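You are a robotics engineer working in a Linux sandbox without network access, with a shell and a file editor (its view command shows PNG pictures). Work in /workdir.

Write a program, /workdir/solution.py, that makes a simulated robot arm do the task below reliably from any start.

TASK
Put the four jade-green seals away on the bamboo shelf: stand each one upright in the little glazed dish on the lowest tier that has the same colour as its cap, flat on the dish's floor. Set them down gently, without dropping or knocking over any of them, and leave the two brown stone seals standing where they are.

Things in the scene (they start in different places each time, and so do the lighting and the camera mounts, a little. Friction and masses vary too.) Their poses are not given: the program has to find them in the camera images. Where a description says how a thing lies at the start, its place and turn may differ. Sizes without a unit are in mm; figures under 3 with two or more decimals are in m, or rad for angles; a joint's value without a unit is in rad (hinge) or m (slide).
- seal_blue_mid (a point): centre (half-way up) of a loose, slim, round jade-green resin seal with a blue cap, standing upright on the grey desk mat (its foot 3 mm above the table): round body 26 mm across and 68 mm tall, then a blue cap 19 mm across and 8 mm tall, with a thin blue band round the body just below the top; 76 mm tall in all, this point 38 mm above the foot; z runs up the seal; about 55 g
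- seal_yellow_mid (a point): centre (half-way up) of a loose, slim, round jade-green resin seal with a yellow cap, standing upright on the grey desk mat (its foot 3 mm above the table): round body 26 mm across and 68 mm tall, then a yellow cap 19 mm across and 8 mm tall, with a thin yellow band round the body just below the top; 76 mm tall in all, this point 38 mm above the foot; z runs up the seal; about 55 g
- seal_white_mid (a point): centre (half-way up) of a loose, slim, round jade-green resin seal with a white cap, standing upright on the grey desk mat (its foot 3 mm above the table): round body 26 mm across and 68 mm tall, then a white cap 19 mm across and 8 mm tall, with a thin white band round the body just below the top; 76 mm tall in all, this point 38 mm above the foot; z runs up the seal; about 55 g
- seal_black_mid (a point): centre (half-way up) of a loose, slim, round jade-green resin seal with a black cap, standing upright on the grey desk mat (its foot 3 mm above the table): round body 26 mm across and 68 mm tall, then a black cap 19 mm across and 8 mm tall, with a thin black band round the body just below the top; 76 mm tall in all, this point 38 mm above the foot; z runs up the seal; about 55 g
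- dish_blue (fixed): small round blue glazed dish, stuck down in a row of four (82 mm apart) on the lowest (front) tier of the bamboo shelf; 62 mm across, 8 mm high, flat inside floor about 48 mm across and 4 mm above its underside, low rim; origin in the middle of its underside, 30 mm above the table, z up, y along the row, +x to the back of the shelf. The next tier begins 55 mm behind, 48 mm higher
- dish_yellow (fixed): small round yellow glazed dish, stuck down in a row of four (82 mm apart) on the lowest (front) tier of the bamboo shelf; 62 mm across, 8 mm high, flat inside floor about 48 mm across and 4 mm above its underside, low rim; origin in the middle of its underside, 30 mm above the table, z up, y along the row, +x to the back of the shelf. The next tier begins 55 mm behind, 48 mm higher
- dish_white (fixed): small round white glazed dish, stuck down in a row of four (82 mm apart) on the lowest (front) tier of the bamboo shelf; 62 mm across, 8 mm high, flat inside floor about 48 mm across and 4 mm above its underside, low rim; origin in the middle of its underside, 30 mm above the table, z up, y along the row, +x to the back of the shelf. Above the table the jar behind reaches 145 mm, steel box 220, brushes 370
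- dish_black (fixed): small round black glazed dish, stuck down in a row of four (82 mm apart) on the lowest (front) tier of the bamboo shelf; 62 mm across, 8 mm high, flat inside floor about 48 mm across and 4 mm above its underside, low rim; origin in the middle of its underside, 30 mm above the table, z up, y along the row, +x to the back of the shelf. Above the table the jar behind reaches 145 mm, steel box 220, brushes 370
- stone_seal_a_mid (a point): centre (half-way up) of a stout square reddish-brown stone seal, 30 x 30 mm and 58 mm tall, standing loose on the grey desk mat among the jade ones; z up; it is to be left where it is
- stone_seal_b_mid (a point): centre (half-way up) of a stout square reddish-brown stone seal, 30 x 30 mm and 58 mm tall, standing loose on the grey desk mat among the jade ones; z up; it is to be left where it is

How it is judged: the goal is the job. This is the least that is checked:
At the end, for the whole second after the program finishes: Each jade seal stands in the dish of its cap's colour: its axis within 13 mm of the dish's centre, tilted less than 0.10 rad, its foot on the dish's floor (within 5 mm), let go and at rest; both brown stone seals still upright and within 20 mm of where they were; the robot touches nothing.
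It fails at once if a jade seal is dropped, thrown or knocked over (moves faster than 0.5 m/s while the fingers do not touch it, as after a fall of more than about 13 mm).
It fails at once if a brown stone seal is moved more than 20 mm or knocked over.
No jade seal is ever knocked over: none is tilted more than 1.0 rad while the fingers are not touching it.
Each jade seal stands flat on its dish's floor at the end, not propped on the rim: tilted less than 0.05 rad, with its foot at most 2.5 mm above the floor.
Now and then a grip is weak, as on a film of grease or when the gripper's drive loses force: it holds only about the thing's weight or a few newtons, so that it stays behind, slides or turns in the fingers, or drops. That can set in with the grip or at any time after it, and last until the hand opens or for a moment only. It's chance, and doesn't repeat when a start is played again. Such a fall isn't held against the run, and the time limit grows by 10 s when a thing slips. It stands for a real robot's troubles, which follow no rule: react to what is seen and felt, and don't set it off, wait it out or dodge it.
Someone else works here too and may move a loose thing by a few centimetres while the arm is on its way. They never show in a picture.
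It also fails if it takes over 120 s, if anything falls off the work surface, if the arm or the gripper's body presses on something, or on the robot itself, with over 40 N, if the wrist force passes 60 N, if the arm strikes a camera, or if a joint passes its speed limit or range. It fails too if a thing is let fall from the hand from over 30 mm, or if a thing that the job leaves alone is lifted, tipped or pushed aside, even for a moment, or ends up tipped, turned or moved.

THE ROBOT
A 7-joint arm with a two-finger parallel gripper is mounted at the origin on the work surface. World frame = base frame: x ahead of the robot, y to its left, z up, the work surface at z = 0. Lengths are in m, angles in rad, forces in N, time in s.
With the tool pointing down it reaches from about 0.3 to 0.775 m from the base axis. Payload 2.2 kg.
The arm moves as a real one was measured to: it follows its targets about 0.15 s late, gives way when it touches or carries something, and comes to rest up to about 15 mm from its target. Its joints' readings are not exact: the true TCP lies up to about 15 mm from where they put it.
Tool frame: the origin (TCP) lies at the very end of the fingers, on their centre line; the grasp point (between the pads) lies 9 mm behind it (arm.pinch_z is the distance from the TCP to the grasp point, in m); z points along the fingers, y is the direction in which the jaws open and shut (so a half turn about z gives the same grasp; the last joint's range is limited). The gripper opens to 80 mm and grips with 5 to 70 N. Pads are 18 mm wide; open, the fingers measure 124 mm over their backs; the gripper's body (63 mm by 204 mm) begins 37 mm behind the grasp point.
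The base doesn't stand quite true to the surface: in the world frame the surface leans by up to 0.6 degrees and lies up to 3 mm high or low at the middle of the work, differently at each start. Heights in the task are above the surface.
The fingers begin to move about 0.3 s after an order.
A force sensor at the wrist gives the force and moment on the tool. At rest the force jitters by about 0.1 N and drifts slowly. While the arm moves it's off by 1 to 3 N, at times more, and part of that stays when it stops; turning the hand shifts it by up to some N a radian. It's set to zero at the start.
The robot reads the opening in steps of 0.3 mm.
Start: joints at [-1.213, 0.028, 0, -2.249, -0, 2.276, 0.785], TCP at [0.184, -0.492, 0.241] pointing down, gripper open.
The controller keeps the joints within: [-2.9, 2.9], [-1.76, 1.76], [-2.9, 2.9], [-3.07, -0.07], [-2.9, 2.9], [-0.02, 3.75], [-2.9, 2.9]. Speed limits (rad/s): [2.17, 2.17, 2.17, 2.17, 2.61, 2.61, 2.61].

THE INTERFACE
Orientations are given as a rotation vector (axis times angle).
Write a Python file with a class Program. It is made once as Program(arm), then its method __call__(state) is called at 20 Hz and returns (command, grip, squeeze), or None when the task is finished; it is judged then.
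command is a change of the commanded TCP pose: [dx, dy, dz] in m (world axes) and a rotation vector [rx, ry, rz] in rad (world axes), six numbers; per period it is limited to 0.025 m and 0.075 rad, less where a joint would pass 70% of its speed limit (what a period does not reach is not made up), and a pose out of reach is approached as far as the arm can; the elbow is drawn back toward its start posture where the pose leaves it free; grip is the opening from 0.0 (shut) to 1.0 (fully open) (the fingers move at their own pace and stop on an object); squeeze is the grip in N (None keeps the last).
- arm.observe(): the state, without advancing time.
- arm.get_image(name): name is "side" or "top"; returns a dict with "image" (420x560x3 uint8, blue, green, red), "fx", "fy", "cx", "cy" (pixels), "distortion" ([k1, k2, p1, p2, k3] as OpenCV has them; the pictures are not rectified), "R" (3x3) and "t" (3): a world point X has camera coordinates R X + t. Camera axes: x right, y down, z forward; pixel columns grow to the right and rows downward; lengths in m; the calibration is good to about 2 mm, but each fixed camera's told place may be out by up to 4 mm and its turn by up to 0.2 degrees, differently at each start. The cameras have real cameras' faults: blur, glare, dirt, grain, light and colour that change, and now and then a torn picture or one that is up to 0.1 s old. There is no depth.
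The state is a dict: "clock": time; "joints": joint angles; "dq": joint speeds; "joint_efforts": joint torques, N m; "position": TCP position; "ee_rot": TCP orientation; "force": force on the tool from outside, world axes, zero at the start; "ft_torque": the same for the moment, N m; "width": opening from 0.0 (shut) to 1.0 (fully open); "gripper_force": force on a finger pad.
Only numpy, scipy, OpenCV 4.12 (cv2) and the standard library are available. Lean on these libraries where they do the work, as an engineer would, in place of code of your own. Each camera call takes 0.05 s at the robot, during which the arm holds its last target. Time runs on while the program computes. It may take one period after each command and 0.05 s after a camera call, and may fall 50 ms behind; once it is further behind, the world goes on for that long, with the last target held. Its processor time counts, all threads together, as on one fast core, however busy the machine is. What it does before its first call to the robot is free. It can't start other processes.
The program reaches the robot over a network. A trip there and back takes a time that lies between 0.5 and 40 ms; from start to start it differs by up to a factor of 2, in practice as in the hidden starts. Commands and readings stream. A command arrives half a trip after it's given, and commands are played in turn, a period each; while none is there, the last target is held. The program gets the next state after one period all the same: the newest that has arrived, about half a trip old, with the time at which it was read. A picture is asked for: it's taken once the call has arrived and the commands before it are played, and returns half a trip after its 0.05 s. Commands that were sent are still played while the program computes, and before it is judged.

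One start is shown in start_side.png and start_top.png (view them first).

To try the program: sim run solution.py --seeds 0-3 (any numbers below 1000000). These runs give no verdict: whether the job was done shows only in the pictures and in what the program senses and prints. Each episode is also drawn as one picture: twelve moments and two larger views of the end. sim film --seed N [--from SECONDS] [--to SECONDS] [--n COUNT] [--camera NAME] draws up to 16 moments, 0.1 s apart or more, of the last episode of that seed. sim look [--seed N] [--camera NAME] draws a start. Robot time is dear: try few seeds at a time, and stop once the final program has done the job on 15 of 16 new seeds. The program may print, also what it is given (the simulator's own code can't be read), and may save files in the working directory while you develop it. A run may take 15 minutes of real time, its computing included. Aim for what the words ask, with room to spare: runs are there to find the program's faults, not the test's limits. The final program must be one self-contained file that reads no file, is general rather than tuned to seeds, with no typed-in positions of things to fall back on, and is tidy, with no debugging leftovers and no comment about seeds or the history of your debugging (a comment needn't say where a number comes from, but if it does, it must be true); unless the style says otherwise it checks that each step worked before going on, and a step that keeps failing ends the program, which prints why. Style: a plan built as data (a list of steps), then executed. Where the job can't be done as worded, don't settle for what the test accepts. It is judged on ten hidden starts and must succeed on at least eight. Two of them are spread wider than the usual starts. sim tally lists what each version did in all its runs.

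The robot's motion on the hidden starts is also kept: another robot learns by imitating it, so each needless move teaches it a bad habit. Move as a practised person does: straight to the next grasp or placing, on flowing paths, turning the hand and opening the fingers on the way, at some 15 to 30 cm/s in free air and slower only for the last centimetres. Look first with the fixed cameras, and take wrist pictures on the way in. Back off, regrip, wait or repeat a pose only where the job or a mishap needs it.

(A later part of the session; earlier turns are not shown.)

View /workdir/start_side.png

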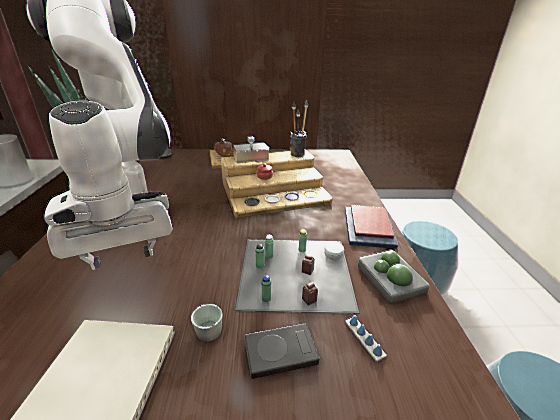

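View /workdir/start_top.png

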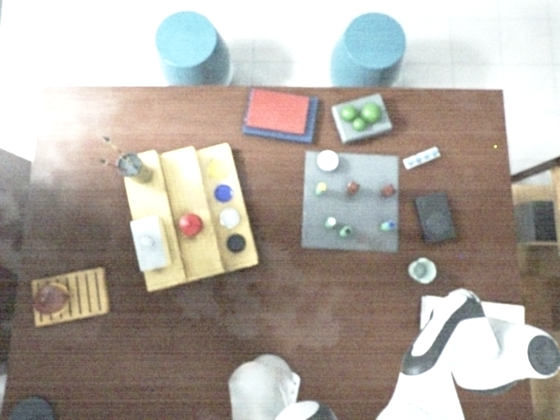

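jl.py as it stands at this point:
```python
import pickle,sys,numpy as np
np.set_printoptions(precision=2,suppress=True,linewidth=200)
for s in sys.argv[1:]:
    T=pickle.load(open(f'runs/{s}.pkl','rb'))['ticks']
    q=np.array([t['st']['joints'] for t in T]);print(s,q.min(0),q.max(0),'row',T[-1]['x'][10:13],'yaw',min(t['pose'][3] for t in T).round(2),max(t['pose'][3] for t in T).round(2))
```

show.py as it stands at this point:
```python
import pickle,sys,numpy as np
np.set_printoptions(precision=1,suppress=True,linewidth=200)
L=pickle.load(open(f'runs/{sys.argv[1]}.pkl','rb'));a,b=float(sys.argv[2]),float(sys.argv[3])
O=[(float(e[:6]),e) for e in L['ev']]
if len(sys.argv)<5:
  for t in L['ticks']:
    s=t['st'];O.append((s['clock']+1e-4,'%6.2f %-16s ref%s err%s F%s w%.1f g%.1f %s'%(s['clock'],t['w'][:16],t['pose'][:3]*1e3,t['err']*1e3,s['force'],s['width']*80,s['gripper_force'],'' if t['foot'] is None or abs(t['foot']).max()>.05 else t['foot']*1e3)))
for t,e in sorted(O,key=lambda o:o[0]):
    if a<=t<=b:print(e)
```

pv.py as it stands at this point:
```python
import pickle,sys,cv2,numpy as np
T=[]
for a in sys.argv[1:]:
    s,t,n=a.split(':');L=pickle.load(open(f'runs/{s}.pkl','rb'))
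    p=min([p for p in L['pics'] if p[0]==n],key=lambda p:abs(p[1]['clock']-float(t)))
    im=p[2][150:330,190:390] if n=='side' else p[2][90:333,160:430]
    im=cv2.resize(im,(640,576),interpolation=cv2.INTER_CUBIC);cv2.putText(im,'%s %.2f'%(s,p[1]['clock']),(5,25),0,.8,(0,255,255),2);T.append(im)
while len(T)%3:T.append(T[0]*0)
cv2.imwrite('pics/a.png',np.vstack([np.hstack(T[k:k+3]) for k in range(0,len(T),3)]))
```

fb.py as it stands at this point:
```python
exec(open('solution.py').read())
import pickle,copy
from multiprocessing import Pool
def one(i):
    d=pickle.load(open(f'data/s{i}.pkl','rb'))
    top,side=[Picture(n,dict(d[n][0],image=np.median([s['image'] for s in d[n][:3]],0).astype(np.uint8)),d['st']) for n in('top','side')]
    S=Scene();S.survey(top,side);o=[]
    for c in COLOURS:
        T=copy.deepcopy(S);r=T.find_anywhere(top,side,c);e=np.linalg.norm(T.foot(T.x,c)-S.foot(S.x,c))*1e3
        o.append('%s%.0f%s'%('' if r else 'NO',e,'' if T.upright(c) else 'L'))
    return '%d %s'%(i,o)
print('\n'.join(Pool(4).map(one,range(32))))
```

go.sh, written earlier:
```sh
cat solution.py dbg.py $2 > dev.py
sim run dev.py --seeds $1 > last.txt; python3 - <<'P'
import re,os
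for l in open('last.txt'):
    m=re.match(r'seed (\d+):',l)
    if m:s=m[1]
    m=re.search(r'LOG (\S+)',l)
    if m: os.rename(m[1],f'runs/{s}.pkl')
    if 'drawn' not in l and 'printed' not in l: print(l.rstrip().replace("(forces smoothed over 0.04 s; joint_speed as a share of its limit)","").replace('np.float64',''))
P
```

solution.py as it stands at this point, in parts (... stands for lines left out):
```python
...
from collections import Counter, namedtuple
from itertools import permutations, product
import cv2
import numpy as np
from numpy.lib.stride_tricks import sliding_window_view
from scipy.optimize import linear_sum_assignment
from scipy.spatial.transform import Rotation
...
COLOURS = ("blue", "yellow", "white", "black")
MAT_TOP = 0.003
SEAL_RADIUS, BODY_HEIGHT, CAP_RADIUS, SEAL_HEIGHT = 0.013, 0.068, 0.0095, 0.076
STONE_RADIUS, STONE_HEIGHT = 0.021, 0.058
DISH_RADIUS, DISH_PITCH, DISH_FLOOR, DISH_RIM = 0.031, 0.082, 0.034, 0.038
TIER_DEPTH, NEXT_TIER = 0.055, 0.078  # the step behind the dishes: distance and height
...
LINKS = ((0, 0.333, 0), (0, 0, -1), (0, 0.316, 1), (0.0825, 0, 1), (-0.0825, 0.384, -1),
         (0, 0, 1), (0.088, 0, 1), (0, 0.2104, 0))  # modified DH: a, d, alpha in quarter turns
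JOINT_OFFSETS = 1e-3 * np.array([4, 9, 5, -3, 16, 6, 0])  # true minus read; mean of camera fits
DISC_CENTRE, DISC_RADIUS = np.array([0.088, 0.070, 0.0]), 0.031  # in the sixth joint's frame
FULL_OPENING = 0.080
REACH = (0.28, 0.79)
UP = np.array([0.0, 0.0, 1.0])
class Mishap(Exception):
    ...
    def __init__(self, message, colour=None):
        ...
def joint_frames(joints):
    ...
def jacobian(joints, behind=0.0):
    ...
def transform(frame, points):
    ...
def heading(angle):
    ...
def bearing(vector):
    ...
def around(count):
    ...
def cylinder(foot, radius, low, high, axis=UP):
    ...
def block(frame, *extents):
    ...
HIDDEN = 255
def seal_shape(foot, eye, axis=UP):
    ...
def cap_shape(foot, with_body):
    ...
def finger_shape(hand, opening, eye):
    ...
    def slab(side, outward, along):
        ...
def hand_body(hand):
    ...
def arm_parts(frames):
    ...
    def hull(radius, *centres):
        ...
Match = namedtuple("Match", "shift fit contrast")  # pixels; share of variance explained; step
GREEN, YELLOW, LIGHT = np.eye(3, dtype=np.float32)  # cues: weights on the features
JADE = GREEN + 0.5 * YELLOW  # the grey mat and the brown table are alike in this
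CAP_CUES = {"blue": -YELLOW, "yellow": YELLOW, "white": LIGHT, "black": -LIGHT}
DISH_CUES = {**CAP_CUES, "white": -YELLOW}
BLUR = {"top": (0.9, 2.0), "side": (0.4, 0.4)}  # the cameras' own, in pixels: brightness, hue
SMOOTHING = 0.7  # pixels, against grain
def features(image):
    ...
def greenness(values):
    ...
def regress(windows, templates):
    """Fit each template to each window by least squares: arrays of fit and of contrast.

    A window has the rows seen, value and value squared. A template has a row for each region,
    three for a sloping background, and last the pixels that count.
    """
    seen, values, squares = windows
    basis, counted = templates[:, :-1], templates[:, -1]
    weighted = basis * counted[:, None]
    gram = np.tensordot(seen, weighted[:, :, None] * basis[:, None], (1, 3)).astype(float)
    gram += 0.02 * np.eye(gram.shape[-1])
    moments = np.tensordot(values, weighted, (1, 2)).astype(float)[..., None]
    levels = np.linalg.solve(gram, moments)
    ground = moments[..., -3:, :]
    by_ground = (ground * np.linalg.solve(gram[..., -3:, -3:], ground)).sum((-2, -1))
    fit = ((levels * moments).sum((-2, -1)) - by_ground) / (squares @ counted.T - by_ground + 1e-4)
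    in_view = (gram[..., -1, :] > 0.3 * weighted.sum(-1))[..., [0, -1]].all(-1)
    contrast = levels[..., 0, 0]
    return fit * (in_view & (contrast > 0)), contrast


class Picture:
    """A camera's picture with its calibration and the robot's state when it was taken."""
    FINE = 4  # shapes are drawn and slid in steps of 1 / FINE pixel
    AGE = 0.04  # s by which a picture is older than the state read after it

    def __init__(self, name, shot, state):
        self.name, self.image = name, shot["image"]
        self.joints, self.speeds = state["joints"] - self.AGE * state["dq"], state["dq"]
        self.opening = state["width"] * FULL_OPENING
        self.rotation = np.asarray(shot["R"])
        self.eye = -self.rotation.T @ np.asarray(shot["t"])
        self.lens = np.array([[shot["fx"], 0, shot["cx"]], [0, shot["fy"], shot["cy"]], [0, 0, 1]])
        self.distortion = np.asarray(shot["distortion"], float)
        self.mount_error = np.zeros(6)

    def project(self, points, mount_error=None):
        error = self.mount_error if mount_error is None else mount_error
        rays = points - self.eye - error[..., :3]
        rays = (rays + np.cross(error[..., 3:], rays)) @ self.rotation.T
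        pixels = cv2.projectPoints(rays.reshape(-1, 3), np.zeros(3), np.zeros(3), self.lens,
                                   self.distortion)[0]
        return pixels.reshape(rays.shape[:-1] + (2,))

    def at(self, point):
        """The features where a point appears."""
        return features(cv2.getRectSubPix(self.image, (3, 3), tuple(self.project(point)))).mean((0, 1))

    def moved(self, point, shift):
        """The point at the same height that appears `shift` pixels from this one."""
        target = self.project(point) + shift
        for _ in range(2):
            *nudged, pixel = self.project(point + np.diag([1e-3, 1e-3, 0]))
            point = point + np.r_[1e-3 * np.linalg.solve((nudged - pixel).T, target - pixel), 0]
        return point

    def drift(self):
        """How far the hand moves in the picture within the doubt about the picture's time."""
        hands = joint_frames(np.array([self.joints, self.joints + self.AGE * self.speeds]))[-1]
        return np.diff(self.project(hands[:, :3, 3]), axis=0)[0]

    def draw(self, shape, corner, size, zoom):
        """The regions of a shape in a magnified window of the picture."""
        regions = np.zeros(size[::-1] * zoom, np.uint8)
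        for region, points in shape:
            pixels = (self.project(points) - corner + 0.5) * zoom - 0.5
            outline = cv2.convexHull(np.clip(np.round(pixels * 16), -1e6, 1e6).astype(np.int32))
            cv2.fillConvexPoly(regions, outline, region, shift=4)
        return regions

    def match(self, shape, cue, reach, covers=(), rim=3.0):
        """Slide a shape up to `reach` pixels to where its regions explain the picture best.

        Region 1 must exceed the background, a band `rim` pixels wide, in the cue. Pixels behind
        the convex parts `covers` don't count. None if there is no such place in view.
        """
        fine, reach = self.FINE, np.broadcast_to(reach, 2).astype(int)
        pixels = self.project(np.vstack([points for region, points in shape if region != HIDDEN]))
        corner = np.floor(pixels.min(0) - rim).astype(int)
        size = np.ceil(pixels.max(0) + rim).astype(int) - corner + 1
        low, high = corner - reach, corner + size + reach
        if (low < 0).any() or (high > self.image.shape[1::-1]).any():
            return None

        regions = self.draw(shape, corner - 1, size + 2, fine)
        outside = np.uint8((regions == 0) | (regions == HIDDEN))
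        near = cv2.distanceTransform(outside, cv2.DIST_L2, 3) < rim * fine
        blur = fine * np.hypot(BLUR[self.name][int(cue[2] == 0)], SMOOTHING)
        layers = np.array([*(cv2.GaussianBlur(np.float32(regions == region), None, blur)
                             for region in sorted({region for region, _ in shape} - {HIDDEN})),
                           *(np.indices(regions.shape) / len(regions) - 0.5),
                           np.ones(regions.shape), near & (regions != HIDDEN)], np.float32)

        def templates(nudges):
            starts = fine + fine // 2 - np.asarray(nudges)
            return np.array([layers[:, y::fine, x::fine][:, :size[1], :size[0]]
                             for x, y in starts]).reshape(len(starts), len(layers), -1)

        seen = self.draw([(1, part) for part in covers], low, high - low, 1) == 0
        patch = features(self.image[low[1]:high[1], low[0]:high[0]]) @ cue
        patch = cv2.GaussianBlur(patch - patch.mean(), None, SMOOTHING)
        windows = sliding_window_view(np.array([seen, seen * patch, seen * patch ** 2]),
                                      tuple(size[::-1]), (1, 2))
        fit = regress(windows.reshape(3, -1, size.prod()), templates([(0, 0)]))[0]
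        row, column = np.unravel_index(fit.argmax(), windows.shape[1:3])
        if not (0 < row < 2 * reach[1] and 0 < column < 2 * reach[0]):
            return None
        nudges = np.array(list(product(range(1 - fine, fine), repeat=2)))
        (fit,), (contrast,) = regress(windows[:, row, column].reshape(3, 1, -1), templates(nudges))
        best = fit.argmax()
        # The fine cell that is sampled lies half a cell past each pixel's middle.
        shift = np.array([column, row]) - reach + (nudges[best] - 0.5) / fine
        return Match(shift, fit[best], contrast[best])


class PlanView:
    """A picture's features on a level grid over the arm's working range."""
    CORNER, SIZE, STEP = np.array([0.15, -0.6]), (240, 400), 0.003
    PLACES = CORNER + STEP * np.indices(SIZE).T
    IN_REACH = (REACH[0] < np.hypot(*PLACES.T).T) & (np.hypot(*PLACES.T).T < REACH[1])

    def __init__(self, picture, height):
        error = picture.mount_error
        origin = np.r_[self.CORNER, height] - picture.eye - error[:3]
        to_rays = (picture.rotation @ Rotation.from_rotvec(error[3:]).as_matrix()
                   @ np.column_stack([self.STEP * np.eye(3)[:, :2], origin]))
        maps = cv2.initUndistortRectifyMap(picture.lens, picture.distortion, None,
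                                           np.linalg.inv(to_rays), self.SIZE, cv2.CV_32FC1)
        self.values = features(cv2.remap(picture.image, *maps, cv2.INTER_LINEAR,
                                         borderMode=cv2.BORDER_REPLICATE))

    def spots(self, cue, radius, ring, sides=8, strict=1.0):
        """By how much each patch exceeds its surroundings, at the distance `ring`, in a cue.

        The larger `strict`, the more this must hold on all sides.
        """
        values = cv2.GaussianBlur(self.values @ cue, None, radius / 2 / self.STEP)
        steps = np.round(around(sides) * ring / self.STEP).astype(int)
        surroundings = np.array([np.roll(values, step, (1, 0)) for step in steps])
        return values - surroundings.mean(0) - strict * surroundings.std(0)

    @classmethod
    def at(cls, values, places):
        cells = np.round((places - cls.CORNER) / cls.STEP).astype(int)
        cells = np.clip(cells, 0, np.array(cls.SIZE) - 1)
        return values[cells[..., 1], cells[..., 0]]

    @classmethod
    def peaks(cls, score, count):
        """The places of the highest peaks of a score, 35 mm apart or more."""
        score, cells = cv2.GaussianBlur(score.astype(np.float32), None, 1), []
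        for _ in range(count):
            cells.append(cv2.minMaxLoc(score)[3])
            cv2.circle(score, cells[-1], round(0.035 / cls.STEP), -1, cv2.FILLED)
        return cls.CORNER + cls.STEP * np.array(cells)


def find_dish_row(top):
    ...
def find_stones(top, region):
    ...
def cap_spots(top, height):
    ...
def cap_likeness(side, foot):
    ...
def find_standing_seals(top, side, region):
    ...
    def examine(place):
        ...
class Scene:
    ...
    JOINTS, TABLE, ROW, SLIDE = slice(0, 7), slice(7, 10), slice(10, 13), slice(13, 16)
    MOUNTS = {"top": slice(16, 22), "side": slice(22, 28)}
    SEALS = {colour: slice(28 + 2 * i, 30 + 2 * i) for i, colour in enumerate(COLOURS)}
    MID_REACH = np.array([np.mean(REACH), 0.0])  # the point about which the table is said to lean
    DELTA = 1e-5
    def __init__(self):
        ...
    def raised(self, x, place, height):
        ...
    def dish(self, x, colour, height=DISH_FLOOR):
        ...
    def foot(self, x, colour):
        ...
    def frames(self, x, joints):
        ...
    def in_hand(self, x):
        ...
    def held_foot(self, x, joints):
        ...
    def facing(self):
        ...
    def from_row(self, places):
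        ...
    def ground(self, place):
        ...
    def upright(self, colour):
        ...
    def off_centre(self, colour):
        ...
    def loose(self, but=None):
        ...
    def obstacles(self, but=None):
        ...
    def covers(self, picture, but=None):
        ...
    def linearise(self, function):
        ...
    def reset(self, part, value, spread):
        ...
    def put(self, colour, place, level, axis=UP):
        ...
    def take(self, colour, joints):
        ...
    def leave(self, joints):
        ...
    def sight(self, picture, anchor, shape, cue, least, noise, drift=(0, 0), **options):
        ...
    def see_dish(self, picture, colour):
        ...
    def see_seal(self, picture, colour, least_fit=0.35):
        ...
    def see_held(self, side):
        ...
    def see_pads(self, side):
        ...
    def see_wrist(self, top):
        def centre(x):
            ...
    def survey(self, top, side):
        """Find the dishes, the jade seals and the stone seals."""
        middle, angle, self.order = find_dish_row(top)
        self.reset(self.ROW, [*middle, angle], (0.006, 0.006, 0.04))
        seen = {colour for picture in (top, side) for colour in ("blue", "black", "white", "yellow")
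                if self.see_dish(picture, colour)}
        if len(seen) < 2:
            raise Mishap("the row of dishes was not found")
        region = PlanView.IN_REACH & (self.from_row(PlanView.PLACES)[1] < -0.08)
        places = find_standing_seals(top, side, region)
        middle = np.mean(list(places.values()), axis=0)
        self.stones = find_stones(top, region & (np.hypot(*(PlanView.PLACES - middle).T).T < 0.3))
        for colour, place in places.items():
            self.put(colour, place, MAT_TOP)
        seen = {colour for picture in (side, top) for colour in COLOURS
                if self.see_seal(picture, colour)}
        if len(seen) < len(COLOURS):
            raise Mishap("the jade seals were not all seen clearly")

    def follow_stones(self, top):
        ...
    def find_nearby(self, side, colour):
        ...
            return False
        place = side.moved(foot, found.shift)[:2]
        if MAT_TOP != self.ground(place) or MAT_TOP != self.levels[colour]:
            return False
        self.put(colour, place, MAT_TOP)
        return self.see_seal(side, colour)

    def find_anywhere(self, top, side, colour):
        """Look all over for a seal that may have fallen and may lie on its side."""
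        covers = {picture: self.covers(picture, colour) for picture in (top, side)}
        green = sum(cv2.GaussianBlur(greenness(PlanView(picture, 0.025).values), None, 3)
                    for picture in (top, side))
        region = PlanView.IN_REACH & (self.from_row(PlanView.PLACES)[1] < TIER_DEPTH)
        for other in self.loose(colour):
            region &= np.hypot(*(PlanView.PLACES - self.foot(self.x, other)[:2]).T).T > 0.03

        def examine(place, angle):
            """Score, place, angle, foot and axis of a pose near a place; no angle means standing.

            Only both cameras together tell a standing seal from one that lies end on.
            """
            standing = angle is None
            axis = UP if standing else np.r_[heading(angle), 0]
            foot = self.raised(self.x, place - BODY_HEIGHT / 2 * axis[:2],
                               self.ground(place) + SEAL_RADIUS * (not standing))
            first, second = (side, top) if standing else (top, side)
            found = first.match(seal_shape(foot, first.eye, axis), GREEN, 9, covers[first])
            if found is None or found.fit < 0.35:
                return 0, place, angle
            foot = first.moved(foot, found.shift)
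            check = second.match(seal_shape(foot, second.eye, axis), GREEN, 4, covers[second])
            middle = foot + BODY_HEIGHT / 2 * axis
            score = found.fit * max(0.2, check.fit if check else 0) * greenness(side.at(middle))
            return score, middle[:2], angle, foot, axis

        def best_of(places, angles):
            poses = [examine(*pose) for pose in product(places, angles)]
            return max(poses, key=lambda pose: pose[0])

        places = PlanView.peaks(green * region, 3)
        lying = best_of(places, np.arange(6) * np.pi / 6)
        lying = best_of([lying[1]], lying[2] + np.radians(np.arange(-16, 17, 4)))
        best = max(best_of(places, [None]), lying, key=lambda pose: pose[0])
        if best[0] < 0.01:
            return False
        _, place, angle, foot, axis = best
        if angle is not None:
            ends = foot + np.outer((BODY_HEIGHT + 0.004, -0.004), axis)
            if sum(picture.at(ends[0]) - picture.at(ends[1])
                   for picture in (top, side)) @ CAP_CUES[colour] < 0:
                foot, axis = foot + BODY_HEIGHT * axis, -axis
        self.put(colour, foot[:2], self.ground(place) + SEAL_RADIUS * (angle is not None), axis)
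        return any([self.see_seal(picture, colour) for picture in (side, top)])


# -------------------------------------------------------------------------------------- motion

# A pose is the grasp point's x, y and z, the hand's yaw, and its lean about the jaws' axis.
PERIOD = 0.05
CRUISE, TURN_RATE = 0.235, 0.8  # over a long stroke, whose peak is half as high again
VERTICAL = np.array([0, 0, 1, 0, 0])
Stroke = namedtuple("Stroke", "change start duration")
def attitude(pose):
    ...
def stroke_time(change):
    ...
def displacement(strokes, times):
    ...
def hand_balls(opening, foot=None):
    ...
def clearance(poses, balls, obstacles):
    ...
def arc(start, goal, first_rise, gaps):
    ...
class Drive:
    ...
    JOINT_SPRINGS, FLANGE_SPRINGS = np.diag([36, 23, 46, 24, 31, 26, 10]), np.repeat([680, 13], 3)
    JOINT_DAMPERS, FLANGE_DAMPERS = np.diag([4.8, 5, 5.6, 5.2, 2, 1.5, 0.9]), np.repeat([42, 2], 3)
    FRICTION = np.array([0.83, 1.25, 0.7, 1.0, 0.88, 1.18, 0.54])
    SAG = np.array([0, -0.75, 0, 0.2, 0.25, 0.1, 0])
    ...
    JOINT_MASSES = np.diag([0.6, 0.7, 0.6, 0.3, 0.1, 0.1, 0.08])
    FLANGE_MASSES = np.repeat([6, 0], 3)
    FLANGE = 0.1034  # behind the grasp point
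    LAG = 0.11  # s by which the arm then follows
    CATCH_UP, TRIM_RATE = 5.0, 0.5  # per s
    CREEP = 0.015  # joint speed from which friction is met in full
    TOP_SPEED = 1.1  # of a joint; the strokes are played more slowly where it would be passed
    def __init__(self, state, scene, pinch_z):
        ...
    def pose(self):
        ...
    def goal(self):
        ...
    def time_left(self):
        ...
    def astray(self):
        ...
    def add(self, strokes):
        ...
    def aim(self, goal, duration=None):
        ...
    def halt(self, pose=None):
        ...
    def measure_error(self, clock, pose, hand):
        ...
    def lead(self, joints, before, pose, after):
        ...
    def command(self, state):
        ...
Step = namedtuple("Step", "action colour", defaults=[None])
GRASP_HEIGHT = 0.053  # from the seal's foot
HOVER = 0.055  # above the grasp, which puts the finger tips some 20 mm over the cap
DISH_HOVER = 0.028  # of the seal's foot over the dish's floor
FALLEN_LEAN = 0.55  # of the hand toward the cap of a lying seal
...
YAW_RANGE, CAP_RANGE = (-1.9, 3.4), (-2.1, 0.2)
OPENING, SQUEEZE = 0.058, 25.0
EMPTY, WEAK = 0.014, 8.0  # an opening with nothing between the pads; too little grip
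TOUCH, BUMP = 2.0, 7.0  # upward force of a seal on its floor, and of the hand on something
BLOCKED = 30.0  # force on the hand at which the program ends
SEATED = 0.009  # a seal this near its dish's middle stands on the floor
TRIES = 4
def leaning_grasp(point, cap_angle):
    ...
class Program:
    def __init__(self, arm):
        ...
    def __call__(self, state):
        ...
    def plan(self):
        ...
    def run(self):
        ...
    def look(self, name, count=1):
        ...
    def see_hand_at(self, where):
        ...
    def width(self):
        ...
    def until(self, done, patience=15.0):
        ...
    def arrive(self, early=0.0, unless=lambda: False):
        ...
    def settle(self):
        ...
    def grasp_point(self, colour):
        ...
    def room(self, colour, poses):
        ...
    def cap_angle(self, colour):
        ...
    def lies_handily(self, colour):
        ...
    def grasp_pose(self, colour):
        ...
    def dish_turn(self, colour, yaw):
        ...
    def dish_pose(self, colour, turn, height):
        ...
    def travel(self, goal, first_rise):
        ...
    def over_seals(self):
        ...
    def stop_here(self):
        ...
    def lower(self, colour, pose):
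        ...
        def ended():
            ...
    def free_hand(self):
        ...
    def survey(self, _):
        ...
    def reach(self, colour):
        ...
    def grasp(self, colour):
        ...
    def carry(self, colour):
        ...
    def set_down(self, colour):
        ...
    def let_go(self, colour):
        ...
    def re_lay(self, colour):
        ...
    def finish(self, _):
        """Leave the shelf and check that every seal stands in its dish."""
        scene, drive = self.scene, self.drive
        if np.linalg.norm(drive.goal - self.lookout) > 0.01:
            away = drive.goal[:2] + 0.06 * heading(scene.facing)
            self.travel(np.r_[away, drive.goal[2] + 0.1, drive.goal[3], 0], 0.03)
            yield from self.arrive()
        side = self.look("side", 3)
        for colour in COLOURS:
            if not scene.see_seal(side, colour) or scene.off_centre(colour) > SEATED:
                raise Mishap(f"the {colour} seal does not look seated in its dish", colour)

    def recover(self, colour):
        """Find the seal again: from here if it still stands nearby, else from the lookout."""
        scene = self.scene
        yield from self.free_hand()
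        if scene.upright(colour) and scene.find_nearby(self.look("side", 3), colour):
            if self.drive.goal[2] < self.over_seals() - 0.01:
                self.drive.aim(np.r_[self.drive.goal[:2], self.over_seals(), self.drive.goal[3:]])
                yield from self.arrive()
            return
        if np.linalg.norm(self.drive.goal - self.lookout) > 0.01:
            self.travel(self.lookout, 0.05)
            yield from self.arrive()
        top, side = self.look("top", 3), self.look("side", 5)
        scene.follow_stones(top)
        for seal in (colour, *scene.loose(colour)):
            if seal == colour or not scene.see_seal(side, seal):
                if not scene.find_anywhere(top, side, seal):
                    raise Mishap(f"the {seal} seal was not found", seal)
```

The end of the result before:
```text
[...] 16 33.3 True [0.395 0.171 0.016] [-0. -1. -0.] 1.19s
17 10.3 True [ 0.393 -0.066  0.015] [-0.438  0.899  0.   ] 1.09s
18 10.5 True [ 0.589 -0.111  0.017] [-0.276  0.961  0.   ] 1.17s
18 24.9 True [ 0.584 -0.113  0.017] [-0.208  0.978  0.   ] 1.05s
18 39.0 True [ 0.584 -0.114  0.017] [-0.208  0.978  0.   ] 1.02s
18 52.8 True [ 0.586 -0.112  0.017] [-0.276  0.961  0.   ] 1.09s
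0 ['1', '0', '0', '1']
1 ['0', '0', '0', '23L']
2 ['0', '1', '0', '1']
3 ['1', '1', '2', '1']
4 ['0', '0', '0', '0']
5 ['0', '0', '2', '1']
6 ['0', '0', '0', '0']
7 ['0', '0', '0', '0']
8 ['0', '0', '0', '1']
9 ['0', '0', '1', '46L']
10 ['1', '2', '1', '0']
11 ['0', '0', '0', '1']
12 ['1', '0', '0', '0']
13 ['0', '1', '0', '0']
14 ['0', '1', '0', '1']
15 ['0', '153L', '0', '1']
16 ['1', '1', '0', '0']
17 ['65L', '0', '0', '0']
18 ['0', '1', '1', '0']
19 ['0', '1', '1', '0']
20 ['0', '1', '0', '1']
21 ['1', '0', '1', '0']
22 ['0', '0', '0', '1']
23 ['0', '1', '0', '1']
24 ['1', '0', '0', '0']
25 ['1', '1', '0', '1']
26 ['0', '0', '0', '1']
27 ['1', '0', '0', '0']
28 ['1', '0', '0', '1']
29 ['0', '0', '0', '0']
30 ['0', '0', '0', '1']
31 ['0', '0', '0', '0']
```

```bash
cd /workdir && python3 - <<'E'
exec(open('ed.py').read())
rep('''            if seal == colour or not scene.see_seal(side, seal):
''','''            lost = seal == colour and scene.levels[seal] != DISH_FLOOR
            if lost or not (scene.see_seal(side, seal) or scene.see_seal(top, seal)):
''')
rep('''            if not scene.see_seal(side, colour) or scene.off_centre(colour) > SEATED:
''','''            seen = scene.see_seal(side, colour) or scene.see_seal(self.look("top", 3), colour)
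            if not seen or scene.off_centre(colour) > SEATED:
''')
save()
E
cat >> inj.py <<'E'
    def set_down(self,c):
        self.n['s']+=1;f=FAULTS.get('s%d'%self.n['s'])
        if f:
            print('%.1f INJECT hover drop'%self.state['clock'],c,f)
            self.drive.aim(self.drive.goal+np.r_[f,0,0],.4);yield from self.arrive()
            self.opening=.034;yield from self.wait(.35);self.opening=0.;yield from self.wait(.5)
        yield from _Q.set_down(self,c)
E
(echo "FAULTS={'c1':('drop',1.0),'s2':(0,0,.012),'s3':(.016,0,-.015)}"; cat inj.py) > x.py; sh go.sh 18 x.py; python3 jl.py 18; ls pics | grep -E '_18'
```

```text
seed 18: ran (16.8 s, 2.31 s of it while the program computed)
  peaks : {'wrist_N': 2.77, 'joint_speed': 0.29}
    3.7 INJECT white ('drop', 1.0)
    5.5 s, carry: the white seal slipped out of the hand
    10.5 s, reach: there is no room for the hand at the white seal
    11.3 s, reach: there is no room for the hand at the white seal
    12.0 s, reach: there is no room for the hand at the white seal
    12.7 s, recover: the black seal was not found
    13.7 s, recover: the black seal was not found
    14.4 s, reach: there is no room for the hand at the black seal
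    15.2 s, reach: there is no room for the hand at the white seal
    Giving up, as that step has failed 4 times.
    LOG runs/r0.32163.pkl off mm {'black': (402.4), 'blue': (397.0), 'white': (507.2), 'yellow': (501.4)}
1 run
18 [-1.21 -0.24 -0.42 -2.49 -0.14  2.16  0.78] [-0.09  0.51  0.22 -1.94  0.01  2.66  2.26] row [0.55 0.19 0.26] yaw -1.31 -1.21
film_59_18.png
film_60_18.png
```

```bash
cd /workdir && python3 show.py 18 10 13 e; python3 - <<'E'
exec(open('solution.py').read())
import pickle
np.set_printoptions(precision=3,suppress=True,linewidth=200)
L=pickle.load(open('runs/18.pkl','rb'))
for p in L['pics']:
  if p[0]=='top' and p[1]['clock']>9:
    S=Scene();S.__dict__.update(p[4]);print('%.1f'%p[1]['clock'],S.stones.ravel(),[(c[:3],S.foot(S.x,c),S.axes[c][:2]) for c in('white','black')])
E
python3 pv.py 18:10:top 18:10:side 18:12:top
```

View /workdir/pics/a.png

```text
 10.24 top follow_stones  -0.12 -0.12 f0.95 c0.34 16ms
 10.24 top follow_stones  -0.88 -0.12 f0.92 c0.30 12ms
 10.24 top see_seal white -0.88  0.12 f0.73 c0.05 20ms drift -0.08 -0.19
 10.24 top see_seal blue -0.12  0.12 f0.98 c0.41 12ms drift -0.08 -0.19
 10.54 side see_seal white  4.12 -0.38 f0.23 c0.00 REJ 24ms drift -0.02 0.01
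 10.54 side see_seal black  0.12 -0.38 f0.92 c0.27 16ms drift -0.02 0.01
 10.54 side see_seal blue  1.88  1.38 f0.34 c0.15 REJ 16ms drift -0.02 0.01
 10.54 side see_seal yellow -0.12 -0.12 f0.77 c0.22 16ms drift -0.02 0.01
 11.00 top follow_stones   0.12 -0.12 f0.95 c0.34 12ms
 11.00 top follow_stones   0.12 -0.12 f0.92 c0.30 12ms
 11.00 top see_seal white  3.62 -3.38 f0.74 c0.05 24ms drift -0.00 0.01
 11.30 side see_seal white  6.38 -0.38 f0.35 c0.00 REJ 20ms drift -0.00 0.00
 11.30 side see_seal black  0.12 -0.12 f0.92 c0.27 20ms drift -0.00 0.00
 11.30 side see_seal blue -1.62 -0.38 f0.53 c0.16 20ms drift -0.00 0.00
 11.30 side see_seal yellow -0.12  0.12 f0.78 c0.22 16ms drift -0.00 0.00
 11.73 top follow_stones  -0.38  0.12 f0.95 c0.34 12ms
 11.73 top follow_stones  -0.12  0.12 f0.92 c0.30 8ms
 11.73 top see_seal white  4.12 -3.12 f0.73 c0.05 20ms drift -0.01 -0.00
 12.03 side see_seal white None REJ 12ms drift 0.01 -0.00
 12.03 side see_seal black  0.12 -0.12 f0.92 c0.27 16ms drift 0.01 -0.00
 12.03 side see_seal blue -1.62  0.12 f0.43 c0.13 20ms drift 0.01 -0.00
 12.03 side see_seal yellow  0.12  0.12 f0.78 c0.22 20ms drift 0.01 -0.00
 12.45 top follow_stones   0.12  0.12 f0.95 c0.34 8ms
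 12.45 top follow_stones  -0.12  0.12 f0.92 c0.31 12ms
 12.45 top see_seal white -0.12 -0.12 f0.79 c0.07 24ms drift -0.00 -0.00
 12.45 top see_seal black None REJ 8ms drift -0.00 -0.00
 12.45 top see_seal black -7.12  3.38 f0.85 c0.00 REJ 20ms drift -0.00 -0.00
 12.74 side see_seal white  1.62  1.38 f0.22 c0.01 REJ 28ms drift -0.01 0.00
 12.74 side see_seal black  1.12 -2.38 f0.42 c0.04 REJ 20ms drift -0.01 0.00
 12.74 side see_seal black -4.38 -3.62 f0.95 c0.00 REJ 16ms drift -0.01 0.00
10.2 [ 0.39  -0.135  0.495 -0.105] [('whi', array([ 0.459, -0.331,  0.003]), array([0., 0.])), ('bla', array([ 0.521, -0.254,  0.003]), array([0., 0.]))]
11.0 [ 0.39  -0.135  0.495 -0.102] [('whi', array([ 0.405, -0.251,  0.017]), array([0.559, 0.829])), ('bla', array([ 0.521, -0.254,  0.003]), array([0., 0.]))]
11.7 [ 0.391 -0.135  0.496 -0.103] [('whi', array([ 0.412, -0.207,  0.016]), array([ 0.669, -0.743])), ('bla', array([ 0.521, -0.253,  0.003]), array([0., 0.]))]
12.4 [ 0.39  -0.134  0.495 -0.102] [('whi', array([ 0.412, -0.206,  0.016]), array([ 0.616, -0.788])), ('bla', array([ 0.521, -0.253,  0.003]), array([0., 0.]))]
13.4 [ 0.39  -0.134  0.495 -0.102] [('whi', array([ 0.54 , -0.271,  0.016]), array([-0.5  ,  0.866])), ('bla', array([ 0.498, -0.216,  0.016]), array([ 0.438, -0.899]))]
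14.1 [ 0.39  -0.134  0.495 -0.102] [('whi', array([ 0.54 , -0.271,  0.016]), array([-0.5  ,  0.866])), ('bla', array([ 0.502, -0.211,  0.016]), array([ 0.309, -0.951]))]
14.9 [ 0.39  -0.134  0.495 -0.102] [('whi', array([ 0.543, -0.269,  0.016]), array([-0.5  ,  0.866])), ('bla', array([ 0.544, -0.271,  0.016]), array([-0.899,  0.438]))]
```

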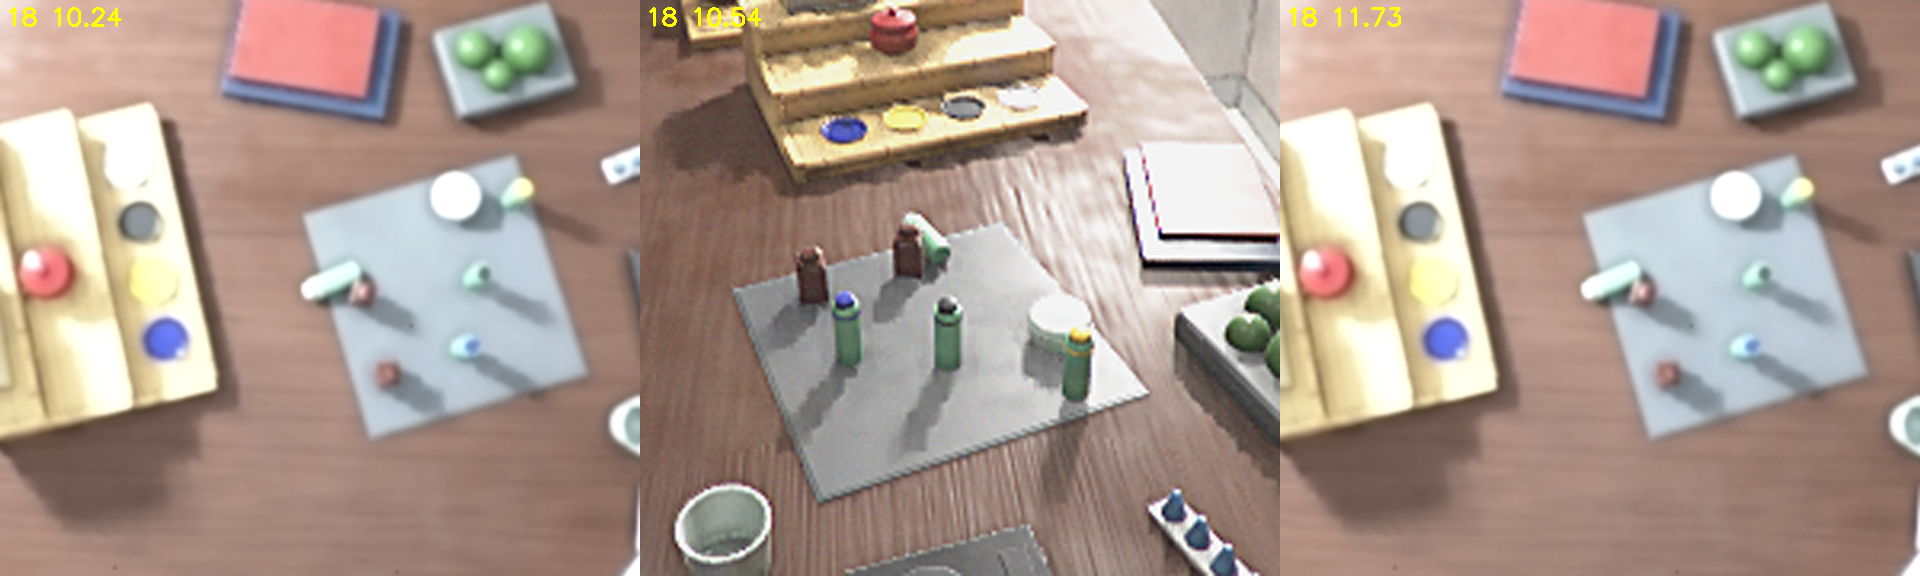

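```bash
cd /workdir && cp runs/18.pkl keep/18b.pkl && python3 - <<'E'
exec(open('ed.py').read())
rep('''        green = sum(cv2.GaussianBlur(greenness(PlanView(picture, 0.025).values), None, 3)
                    for picture in (top, side))
''','''        green = np.prod([cv2.GaussianBlur(greenness(PlanView(picture, 0.025).values), None, 3)
                         + 0.005 for picture in (top, side)], axis=0)
''')
rep('for seal in (colour, *scene.loose(colour)):','for seal in (*scene.loose(colour), colour):')
save()
E
sed -i "s/('18','white')):/('18','white'),('18b','white')):/; s/if V:break/if V or s=='18b':break/" fa.py; OMP_NUM_THREADS=1 python3 fa.py;  OMP_NUM_THREADS=1 python3 fa.py v | tail -48; OMP_NUM_THREADS=1 python3 fb.py | grep -E 'L|NO'
```

```text
16 17.9 True [ 0.393 -0.209  0.017] [-0.899  0.438  0.   ] 1.25s
16 33.3 True [0.395 0.171 0.016] [-0. -1. -0.] 1.28s
17 10.3 True [ 0.392 -0.066  0.015] [-0.438  0.899  0.   ] 1.21s
18 10.5 True [ 0.589 -0.111  0.017] [-0.276  0.961  0.   ] 1.08s
18 24.9 True [ 0.587 -0.113  0.017] [-0.276  0.961  0.   ] 1.14s
18 39.0 True [ 0.583 -0.113  0.017] [-0.208  0.978  0.   ] 1.08s
18 52.8 True [ 0.587 -0.113  0.017] [-0.276  0.961  0.   ] 1.00s
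18b 10.5 True [ 0.409 -0.254  0.016] [0.438 0.899 0.   ] 1.11s
    side [ 0.574 -0.079] 1.5707963267948966 [ 3.125 -2.125] 0.65 0.21
    top [ 0.574 -0.079] 1.6406094968746698 [ 0.875 -0.125] 0.84 0.15
    side [ 0.574 -0.079] 1.6406094968746698 [ 2.625 -2.625] 0.71 0.22
    top [ 0.574 -0.079] 1.710422666954443 [ 1.125 -0.375] 0.85 0.15
    side [ 0.574 -0.079] 1.710422666954443 [ 2.125 -2.625] 0.73 0.23
    top [ 0.574 -0.079] 1.7802358370342162 [ 0.875 -0.375] 0.86 0.15
    side [ 0.574 -0.079] 1.7802358370342162 [ 1.875 -2.625] 0.71 0.22
    top [ 0.574 -0.079] 1.8500490071139892 [ 1.625 -0.625] 0.84 0.15
    side [ 0.574 -0.079] 1.8500490071139892 [ 1.375 -2.875] 0.68 0.22
    side [ 0.582 -0.099] None [-0.125 -0.875] 0.44 0.17
    side [ 0.576 -0.063] None [2.625 5.125] 0.46 0.17
    side [ 0.426 -0.204] None [-0.375 -8.125] 0.62 0.08
18 10.5 True [ 0.589 -0.111  0.017] [-0.276  0.961  0.   ] 1.29s
    top [ 0.525 -0.093] 1.5707963267948966 [-8.375 -4.875] 0.67 0.07
    top [ 0.426 -0.204] 0.0 [ 7.125 -2.875] 0.67 0.04
    side [ 0.426 -0.204] 0.0 [-1.125 -0.625] 0.12 0.00
    top [ 0.426 -0.204] 0.5235987755982988 [ 5.625 -0.375] 0.63 0.04
    side [ 0.426 -0.204] 0.5235987755982988 [-3.625  2.875] 0.20 0.00
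    top [ 0.426 -0.204] 1.0471975511965976 [6.375 0.625] 0.73 0.05
    side [ 0.426 -0.204] 1.0471975511965976 [1.625 1.875] 0.24 0.00
    top [ 0.426 -0.204] 1.5707963267948966 [7.375 1.375] 0.78 0.06
    side [ 0.426 -0.204] 1.5707963267948966 [-2.875  0.125] 0.06 0.00
    top [ 0.426 -0.204] 2.0943951023931953 [ 6.125 -0.875] 0.82 0.06
    top [ 0.426 -0.204] 2.6179938779914944 [6.625 1.125] 0.79 0.05
    top [ 0.33  -0.459] 0.0 [ 1.125 -4.375] 0.71 0.17
    top [ 0.33  -0.459] 0.5235987755982988 [ 1.875 -8.375] 0.67 0.14
    top [ 0.33  -0.459] 1.0471975511965976 [-1.875  5.625] 0.72 0.18
    top [ 0.33  -0.459] 1.5707963267948966 [ 1.625 -7.875] 0.76 0.21
    top [ 0.33  -0.459] 2.0943951023931953 [-2.125 -4.625] 0.68 0.17
    top [ 0.33  -0.459] 2.6179938779914944 [-0.125  6.625] 0.75 0.13
    top [ 0.424 -0.224] 0.767944870877505 [ 3.875 -3.375] 0.69 0.05
    side [ 0.424 -0.224] 0.767944870877505 [-2.375 -0.375] 0.15 0.00
    top [ 0.424 -0.224] 0.837758040957278 [ 3.625 -3.625] 0.68 0.05
    side [ 0.424 -0.224] 0.837758040957278 [ 0.125 -2.125] 0.17 0.01
    top [ 0.424 -0.224] 0.9075712110370513 [-0.375 -0.125] 0.68 0.04
    side [ 0.424 -0.224] 0.9075712110370513 [-1.625  0.625] 0.25 0.00
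    top [ 0.424 -0.224] 0.9773843811168245 [0.125 0.125] 0.70 0.05
    side [ 0.424 -0.224] 0.9773843811168245 [-0.875  0.375] 0.25 0.00
    top [ 0.424 -0.224] 1.0471975511965976 [0.375 0.125] 0.73 0.05
    side [ 0.424 -0.224] 1.0471975511965976 [1.625 1.625] 0.23 0.00
    top [ 0.424 -0.224] 1.117010721276371 [0.125 0.375] 0.76 0.05
    side [ 0.424 -0.224] 1.117010721276371 [2.375 2.125] 0.26 0.00
    top [ 0.424 -0.224] 1.186823891356144 [0.375 0.375] 0.78 0.05
    top [ 0.424 -0.224] 1.2566370614359172 [0.375 0.625] 0.78 0.05
    top [ 0.424 -0.224] 1.3264502315156903 [0.625 0.625] 0.79 0.06
    side [ 0.426 -0.204] None [-1.125 -7.875] 0.61 0.07
    top [ 0.426 -0.204] None [ 1.125 -0.125] 0.21 0.04
18b 10.5 True [ 0.409 -0.254  0.016] [0.438 0.899 0.   ] 1.31s
1 ['0', '0', '0', '23L']
4 ['22L', '0', '0', '0']
9 ['0', '1', '1', '46L']
15 ['0', '153L', '0', '1']
17 ['65L', '0', '0', '0']
```

```bash
cd /workdir && python3 - <<'E'
exec(open('ed.py').read())
rep('''            found = first.match(seal_shape(foot, first.eye, axis), GREEN, 9, covers[first])
''','''            cue = JADE if self.ground(place) == MAT_TOP else GREEN
            found = first.match(seal_shape(foot, first.eye, axis), cue, 9, covers[first])
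''')
rep('second.eye, axis), GREEN, 4','second.eye, axis), cue, 4')
save()
E
OMP_NUM_THREADS=1 python3 fa.py;  OMP_NUM_THREADS=1 python3 fa.py v | tail -42; OMP_NUM_THREADS=1 python3 fb.py | grep -E 'L|NO'
```

```text
16 17.9 True [ 0.394 -0.209  0.017] [-0.899  0.438  0.   ] 1.37s
16 33.3 True [0.392 0.166 0.016] [ 0.139 -0.99  -0.   ] 1.18s
17 10.3 True [ 0.393 -0.064  0.015] [-0.5    0.866  0.   ] 1.08s
18 10.5 True [ 0.59  -0.109  0.017] [-0.276  0.961  0.   ] 1.06s
18 24.9 True [ 0.586 -0.108  0.017] [-0.139  0.99   0.   ] 1.05s
18 39.0 True [ 0.589 -0.109  0.017] [-0.276  0.961  0.   ] 1.00s
18 52.8 True [ 0.588 -0.109  0.017] [-0.208  0.978  0.   ] 0.92s
18b 10.5 True [ 0.417 -0.203  0.016] [ 0.5   -0.866 -0.   ] 0.91s
    top [ 0.575 -0.075] 1.5707963267948966 [-0.125  0.125] 0.82 0.15
    side [ 0.575 -0.075] 1.5707963267948966 [ 2.625 -1.375] 0.61 0.21
    top [ 0.575 -0.075] 1.6406094968746698 [0.125 0.375] 0.86 0.16
    side [ 0.575 -0.075] 1.6406094968746698 [ 2.875 -1.375] 0.68 0.22
    top [ 0.575 -0.075] 1.710422666954443 [1.125 0.125] 0.87 0.15
    side [ 0.575 -0.075] 1.710422666954443 [ 2.375 -1.875] 0.71 0.23
    top [ 0.575 -0.075] 1.7802358370342162 [1.125 0.125] 0.88 0.16
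    side [ 0.575 -0.075] 1.7802358370342162 [ 2.125 -1.875] 0.70 0.23
    top [ 0.575 -0.075] 1.8500490071139892 [ 1.625 -0.125] 0.85 0.15
    side [ 0.575 -0.075] 1.8500490071139892 [ 1.625 -2.125] 0.68 0.22
    side [ 0.582 -0.099] None [-0.125 -0.875] 0.41 0.17
    top [ 0.582 -0.099] None [1.375 0.375] 0.53 0.16
    side [ 0.576 -0.063] None [2.875 5.125] 0.42 0.17
    top [ 0.576 -0.063] None [1.125 0.375] 0.52 0.15
    side [ 0.426 -0.204] None [-0.375 -7.625] 0.62 0.06
18 10.5 True [ 0.59  -0.109  0.017] [-0.276  0.961  0.   ] 1.03s
    top [ 0.525 -0.093] 1.5707963267948966 [-8.375 -4.875] 0.62 0.05
    top [ 0.426 -0.204] 0.0 [ 6.875 -2.625] 0.71 0.04
    side [ 0.426 -0.204] 0.0 [-1.625 -0.375] 0.21 0.00
    top [ 0.426 -0.204] 0.5235987755982988 [ 5.625 -1.125] 0.70 0.04
    side [ 0.426 -0.204] 0.5235987755982988 [-0.625  2.375] 0.21 0.00
    top [ 0.426 -0.204] 1.0471975511965976 [5.875 0.875] 0.74 0.05
    top [ 0.426 -0.204] 2.0943951023931953 [ 6.125 -0.875] 0.81 0.06
    top [ 0.426 -0.204] 2.6179938779914944 [5.875 1.125] 0.79 0.05
    side [ 0.426 -0.204] 2.6179938779914944 [ 1.125 -3.375] 0.11 0.01
    top [ 0.33  -0.459] 0.0 [ 2.125 -4.375] 0.74 0.12
    top [ 0.33  -0.459] 0.5235987755982988 [ 1.875 -7.375] 0.65 0.11
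    top [ 0.33  -0.459] 1.0471975511965976 [-1.125  5.875] 0.65 0.12
    top [ 0.33  -0.459] 1.5707963267948966 [ 1.625 -7.875] 0.74 0.13
    top [ 0.33  -0.459] 2.0943951023931953 [ 5.375 -4.875] 0.71 0.14
    top [ 0.33  -0.459] 2.6179938779914944 [1.625 1.875] 0.80 0.12
    top [ 0.429 -0.223] 1.8151424220741026 [ 0.625 -0.375] 0.75 0.06
    top [ 0.429 -0.223] 1.8849555921538756 [ 0.625 -0.375] 0.77 0.07
    top [ 0.429 -0.223] 1.954768762233649 [0.125 0.125] 0.79 0.06
    top [ 0.429 -0.223] 2.024581932313422 [0.375 0.375] 0.80 0.07
    top [ 0.429 -0.223] 2.0943951023931953 [0.125 0.375] 0.81 0.06
    top [ 0.429 -0.223] 2.1642082724729685 [0.125 0.375] 0.80 0.06
    top [ 0.429 -0.223] 2.234021442552742 [-0.375  0.625] 0.80 0.06
    top [ 0.429 -0.223] 2.3038346126325147 [-0.375  0.625] 0.79 0.06
    top [ 0.429 -0.223] 2.373647782712288 [-0.375  1.375] 0.80 0.06
    side [ 0.426 -0.204] None [-1.375 -7.375] 0.58 0.05
18b 10.5 True [ 0.417 -0.203  0.016] [ 0.5   -0.866 -0.   ] 1.06s
1 ['0', '0', '0', '43L']
11 ['40L', '0', '0', '1']
15 ['1', '154L', '0', '1']
18 ['0', '22L', '0', '0']
```

```bash
cd /workdir && python3 - <<'E'
exec(open('ed.py').read())
between('    def find_anywhere','# -------------------------------------------------------------------------------------- motion','''    def find_anywhere(self, top, side, colour):
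        """Look all over for a seal that may have fallen and may lie on its side."""
        covers = {picture: self.covers(picture, colour) for picture in (top, side)}
        region = PlanView.IN_REACH & (self.from_row(PlanView.PLACES)[1] < TIER_DEPTH)
        for other in self.loose(colour):
            region &= PlanView.distances(self.foot(self.x, other)) > 0.03
        above, aside = (cv2.GaussianBlur(greenness(PlanView(picture, 0.022).values), None, 2)
                        * region for picture in (top, side))

        def examine(place, axis):
            """Score, foot and axis of a pose near a place.

            Only both cameras together tell a standing seal from one that lies end on.
            """
            foot = self.raised(self.x, place - BODY_HEIGHT / 2 * axis[:2], level(place, axis))
            cue = JADE if self.ground(place) == MAT_TOP else GREEN
            first, reach, second = (side, 9, top) if axis[2] else (top, 3, side)
            found = first.match(seal_shape(foot, first.eye, axis), cue, reach, covers[first])
            if found is None:
                return 0, foot, axis
            foot = first.moved(foot, found.shift)
            check = second.match(seal_shape(foot, second.eye, axis), cue, 5, covers[second])
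            green = greenness(side.at(foot + BODY_HEIGHT / 2 * axis))
            return found.fit * max(0.2, check.fit if check else 0) * green, foot, axis

        def level(place, axis):
            return self.ground(place) + SEAL_RADIUS * (1 - axis[2])

        poses = []
        for place in PlanView.peaks((above + 0.005) * aside, 3):
            patch = above * (PlanView.distances(place) < 0.06)
            blob = PlanView.PLACES[patch > 0.5 * patch.max()]
            poses.append(examine(place, UP))
            if len(blob) > 30:
                angle = bearing(np.linalg.eigh(np.cov(blob.T))[1][:, 1])
                poses += [examine(blob.mean(0), np.r_[heading(angle + turn), 0])
                          for turn in np.linspace(-0.2, 0.2, 5)]
        score, foot, axis = max(poses, key=lambda pose: pose[0])
        if score < 0.012:
            return False
        cap, other_end = foot + np.outer((BODY_HEIGHT + 0.004, -0.004), axis)
        difference = sum(picture.at(cap) - picture.at(other_end) for picture in (top, side))
        if not axis[2] and difference @ CAP_CUES[colour] < 0:
            foot, axis = foot + BODY_HEIGHT * axis, -axis
        self.put(colour, foot[:2], level((foot + BODY_HEIGHT / 2 * axis)[:2], axis), axis)
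        return any([self.see_seal(picture, colour) for picture in (side, top)])


''')
rep('''    @classmethod
    def peaks''','''    @classmethod
    def distances(cls, point):
        return np.linalg.norm(cls.PLACES - point[:2], axis=-1)

    @classmethod
    def peaks''')
rep('(np.hypot(*(PlanView.PLACES - middle).T).T < 0.3)','(PlanView.distances(middle) < 0.3)')
save()
E
sed -i "s/f.f_locals\['angle'\]/f.f_locals['axis']/" fa.py;OMP_NUM_THREADS=1 python3 fa.py;  OMP_NUM_THREADS=1 python3 fa.py v | tail -22; OMP_NUM_THREADS=1 python3 fb.py | grep -E 'L|NO'
```

```text
16 17.9 False [ 0.539 -0.121  0.018] [-0.082  0.997  0.   ] 0.52s
16 33.3 True [0.392 0.168 0.016] [ 0.139 -0.99  -0.   ] 0.61s
17 10.3 True [ 0.393 -0.063  0.015] [-0.517  0.856  0.   ] 0.63s
18 10.5 True [ 0.583 -0.108  0.017] [-0.036  0.999  0.   ] 0.71s
18 24.9 True [ 0.582 -0.109  0.017] [0.001 1.    0.   ] 0.69s
18 39.0 True [ 0.588 -0.109  0.017] [-0.211  0.977  0.   ] 0.68s
18 52.8 True [ 0.582 -0.109  0.017] [-0.012  1.     0.   ] 0.74s
18b 10.5 True [ 0.351 -0.472  0.004] [0. 0. 1.] 0.42s
    side [ 0.576 -0.082] [-0.329  0.944  0.   ] [ 1.625 -2.125] 0.65 0.21
    top [ 0.576 -0.082] [-0.422  0.907  0.   ] [0.125 0.125] 0.75 0.14
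    side [ 0.576 -0.082] [-0.422  0.907  0.   ] [ 1.125 -2.125] 0.56 0.19
    side [ 0.576 -0.063] [0. 0. 1.] [2.875 5.125] 0.42 0.17
    top [ 0.576 -0.063] [0. 0. 1.] [1.125 0.375] 0.52 0.15
    top [ 0.576 -0.082] [-0.036  0.999  0.   ] [-1.125 -0.125] 0.84 0.15
    side [ 0.576 -0.082] [-0.036  0.999  0.   ] [ 2.125 -1.875] 0.65 0.22
    top [ 0.576 -0.082] [-0.135  0.991  0.   ] [-0.875  0.125] 0.87 0.15
    side [ 0.576 -0.082] [-0.135  0.991  0.   ] [ 2.125 -2.125] 0.70 0.23
    top [ 0.576 -0.082] [-0.233  0.972  0.   ] [-0.375  0.125] 0.87 0.15
    side [ 0.576 -0.082] [-0.233  0.972  0.   ] [ 1.625 -2.375] 0.69 0.22
    top [ 0.576 -0.082] [-0.329  0.944  0.   ] [-0.375  0.125] 0.82 0.15
    side [ 0.576 -0.082] [-0.329  0.944  0.   ] [ 1.625 -2.125] 0.65 0.21
    top [ 0.576 -0.082] [-0.422  0.907  0.   ] [0.125 0.125] 0.75 0.14
    side [ 0.576 -0.082] [-0.422  0.907  0.   ] [ 1.125 -2.125] 0.56 0.19
    side [ 0.426 -0.204] [0. 0. 1.] [-0.375 -7.625] 0.62 0.06
18 10.5 True [ 0.583 -0.108  0.017] [-0.036  0.999  0.   ] 0.50s
    side [ 0.426 -0.204] [0. 0. 1.] [-1.375 -7.375] 0.58 0.05
    top [ 0.445 -0.201] [-0.759 -0.651  0.   ] [ 1.375 -2.625] 0.78 0.00
    side [ 0.333 -0.456] [0. 0. 1.] [7.125 4.875] 0.52 0.07
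    top [ 0.333 -0.456] [0. 0. 1.] [ 3.375 -0.375] 0.86 0.10
18b 10.5 True [ 0.351 -0.472  0.004] [0. 0. 1.] 0.34s
4 ['NO41L', '0', '0', '0']
```

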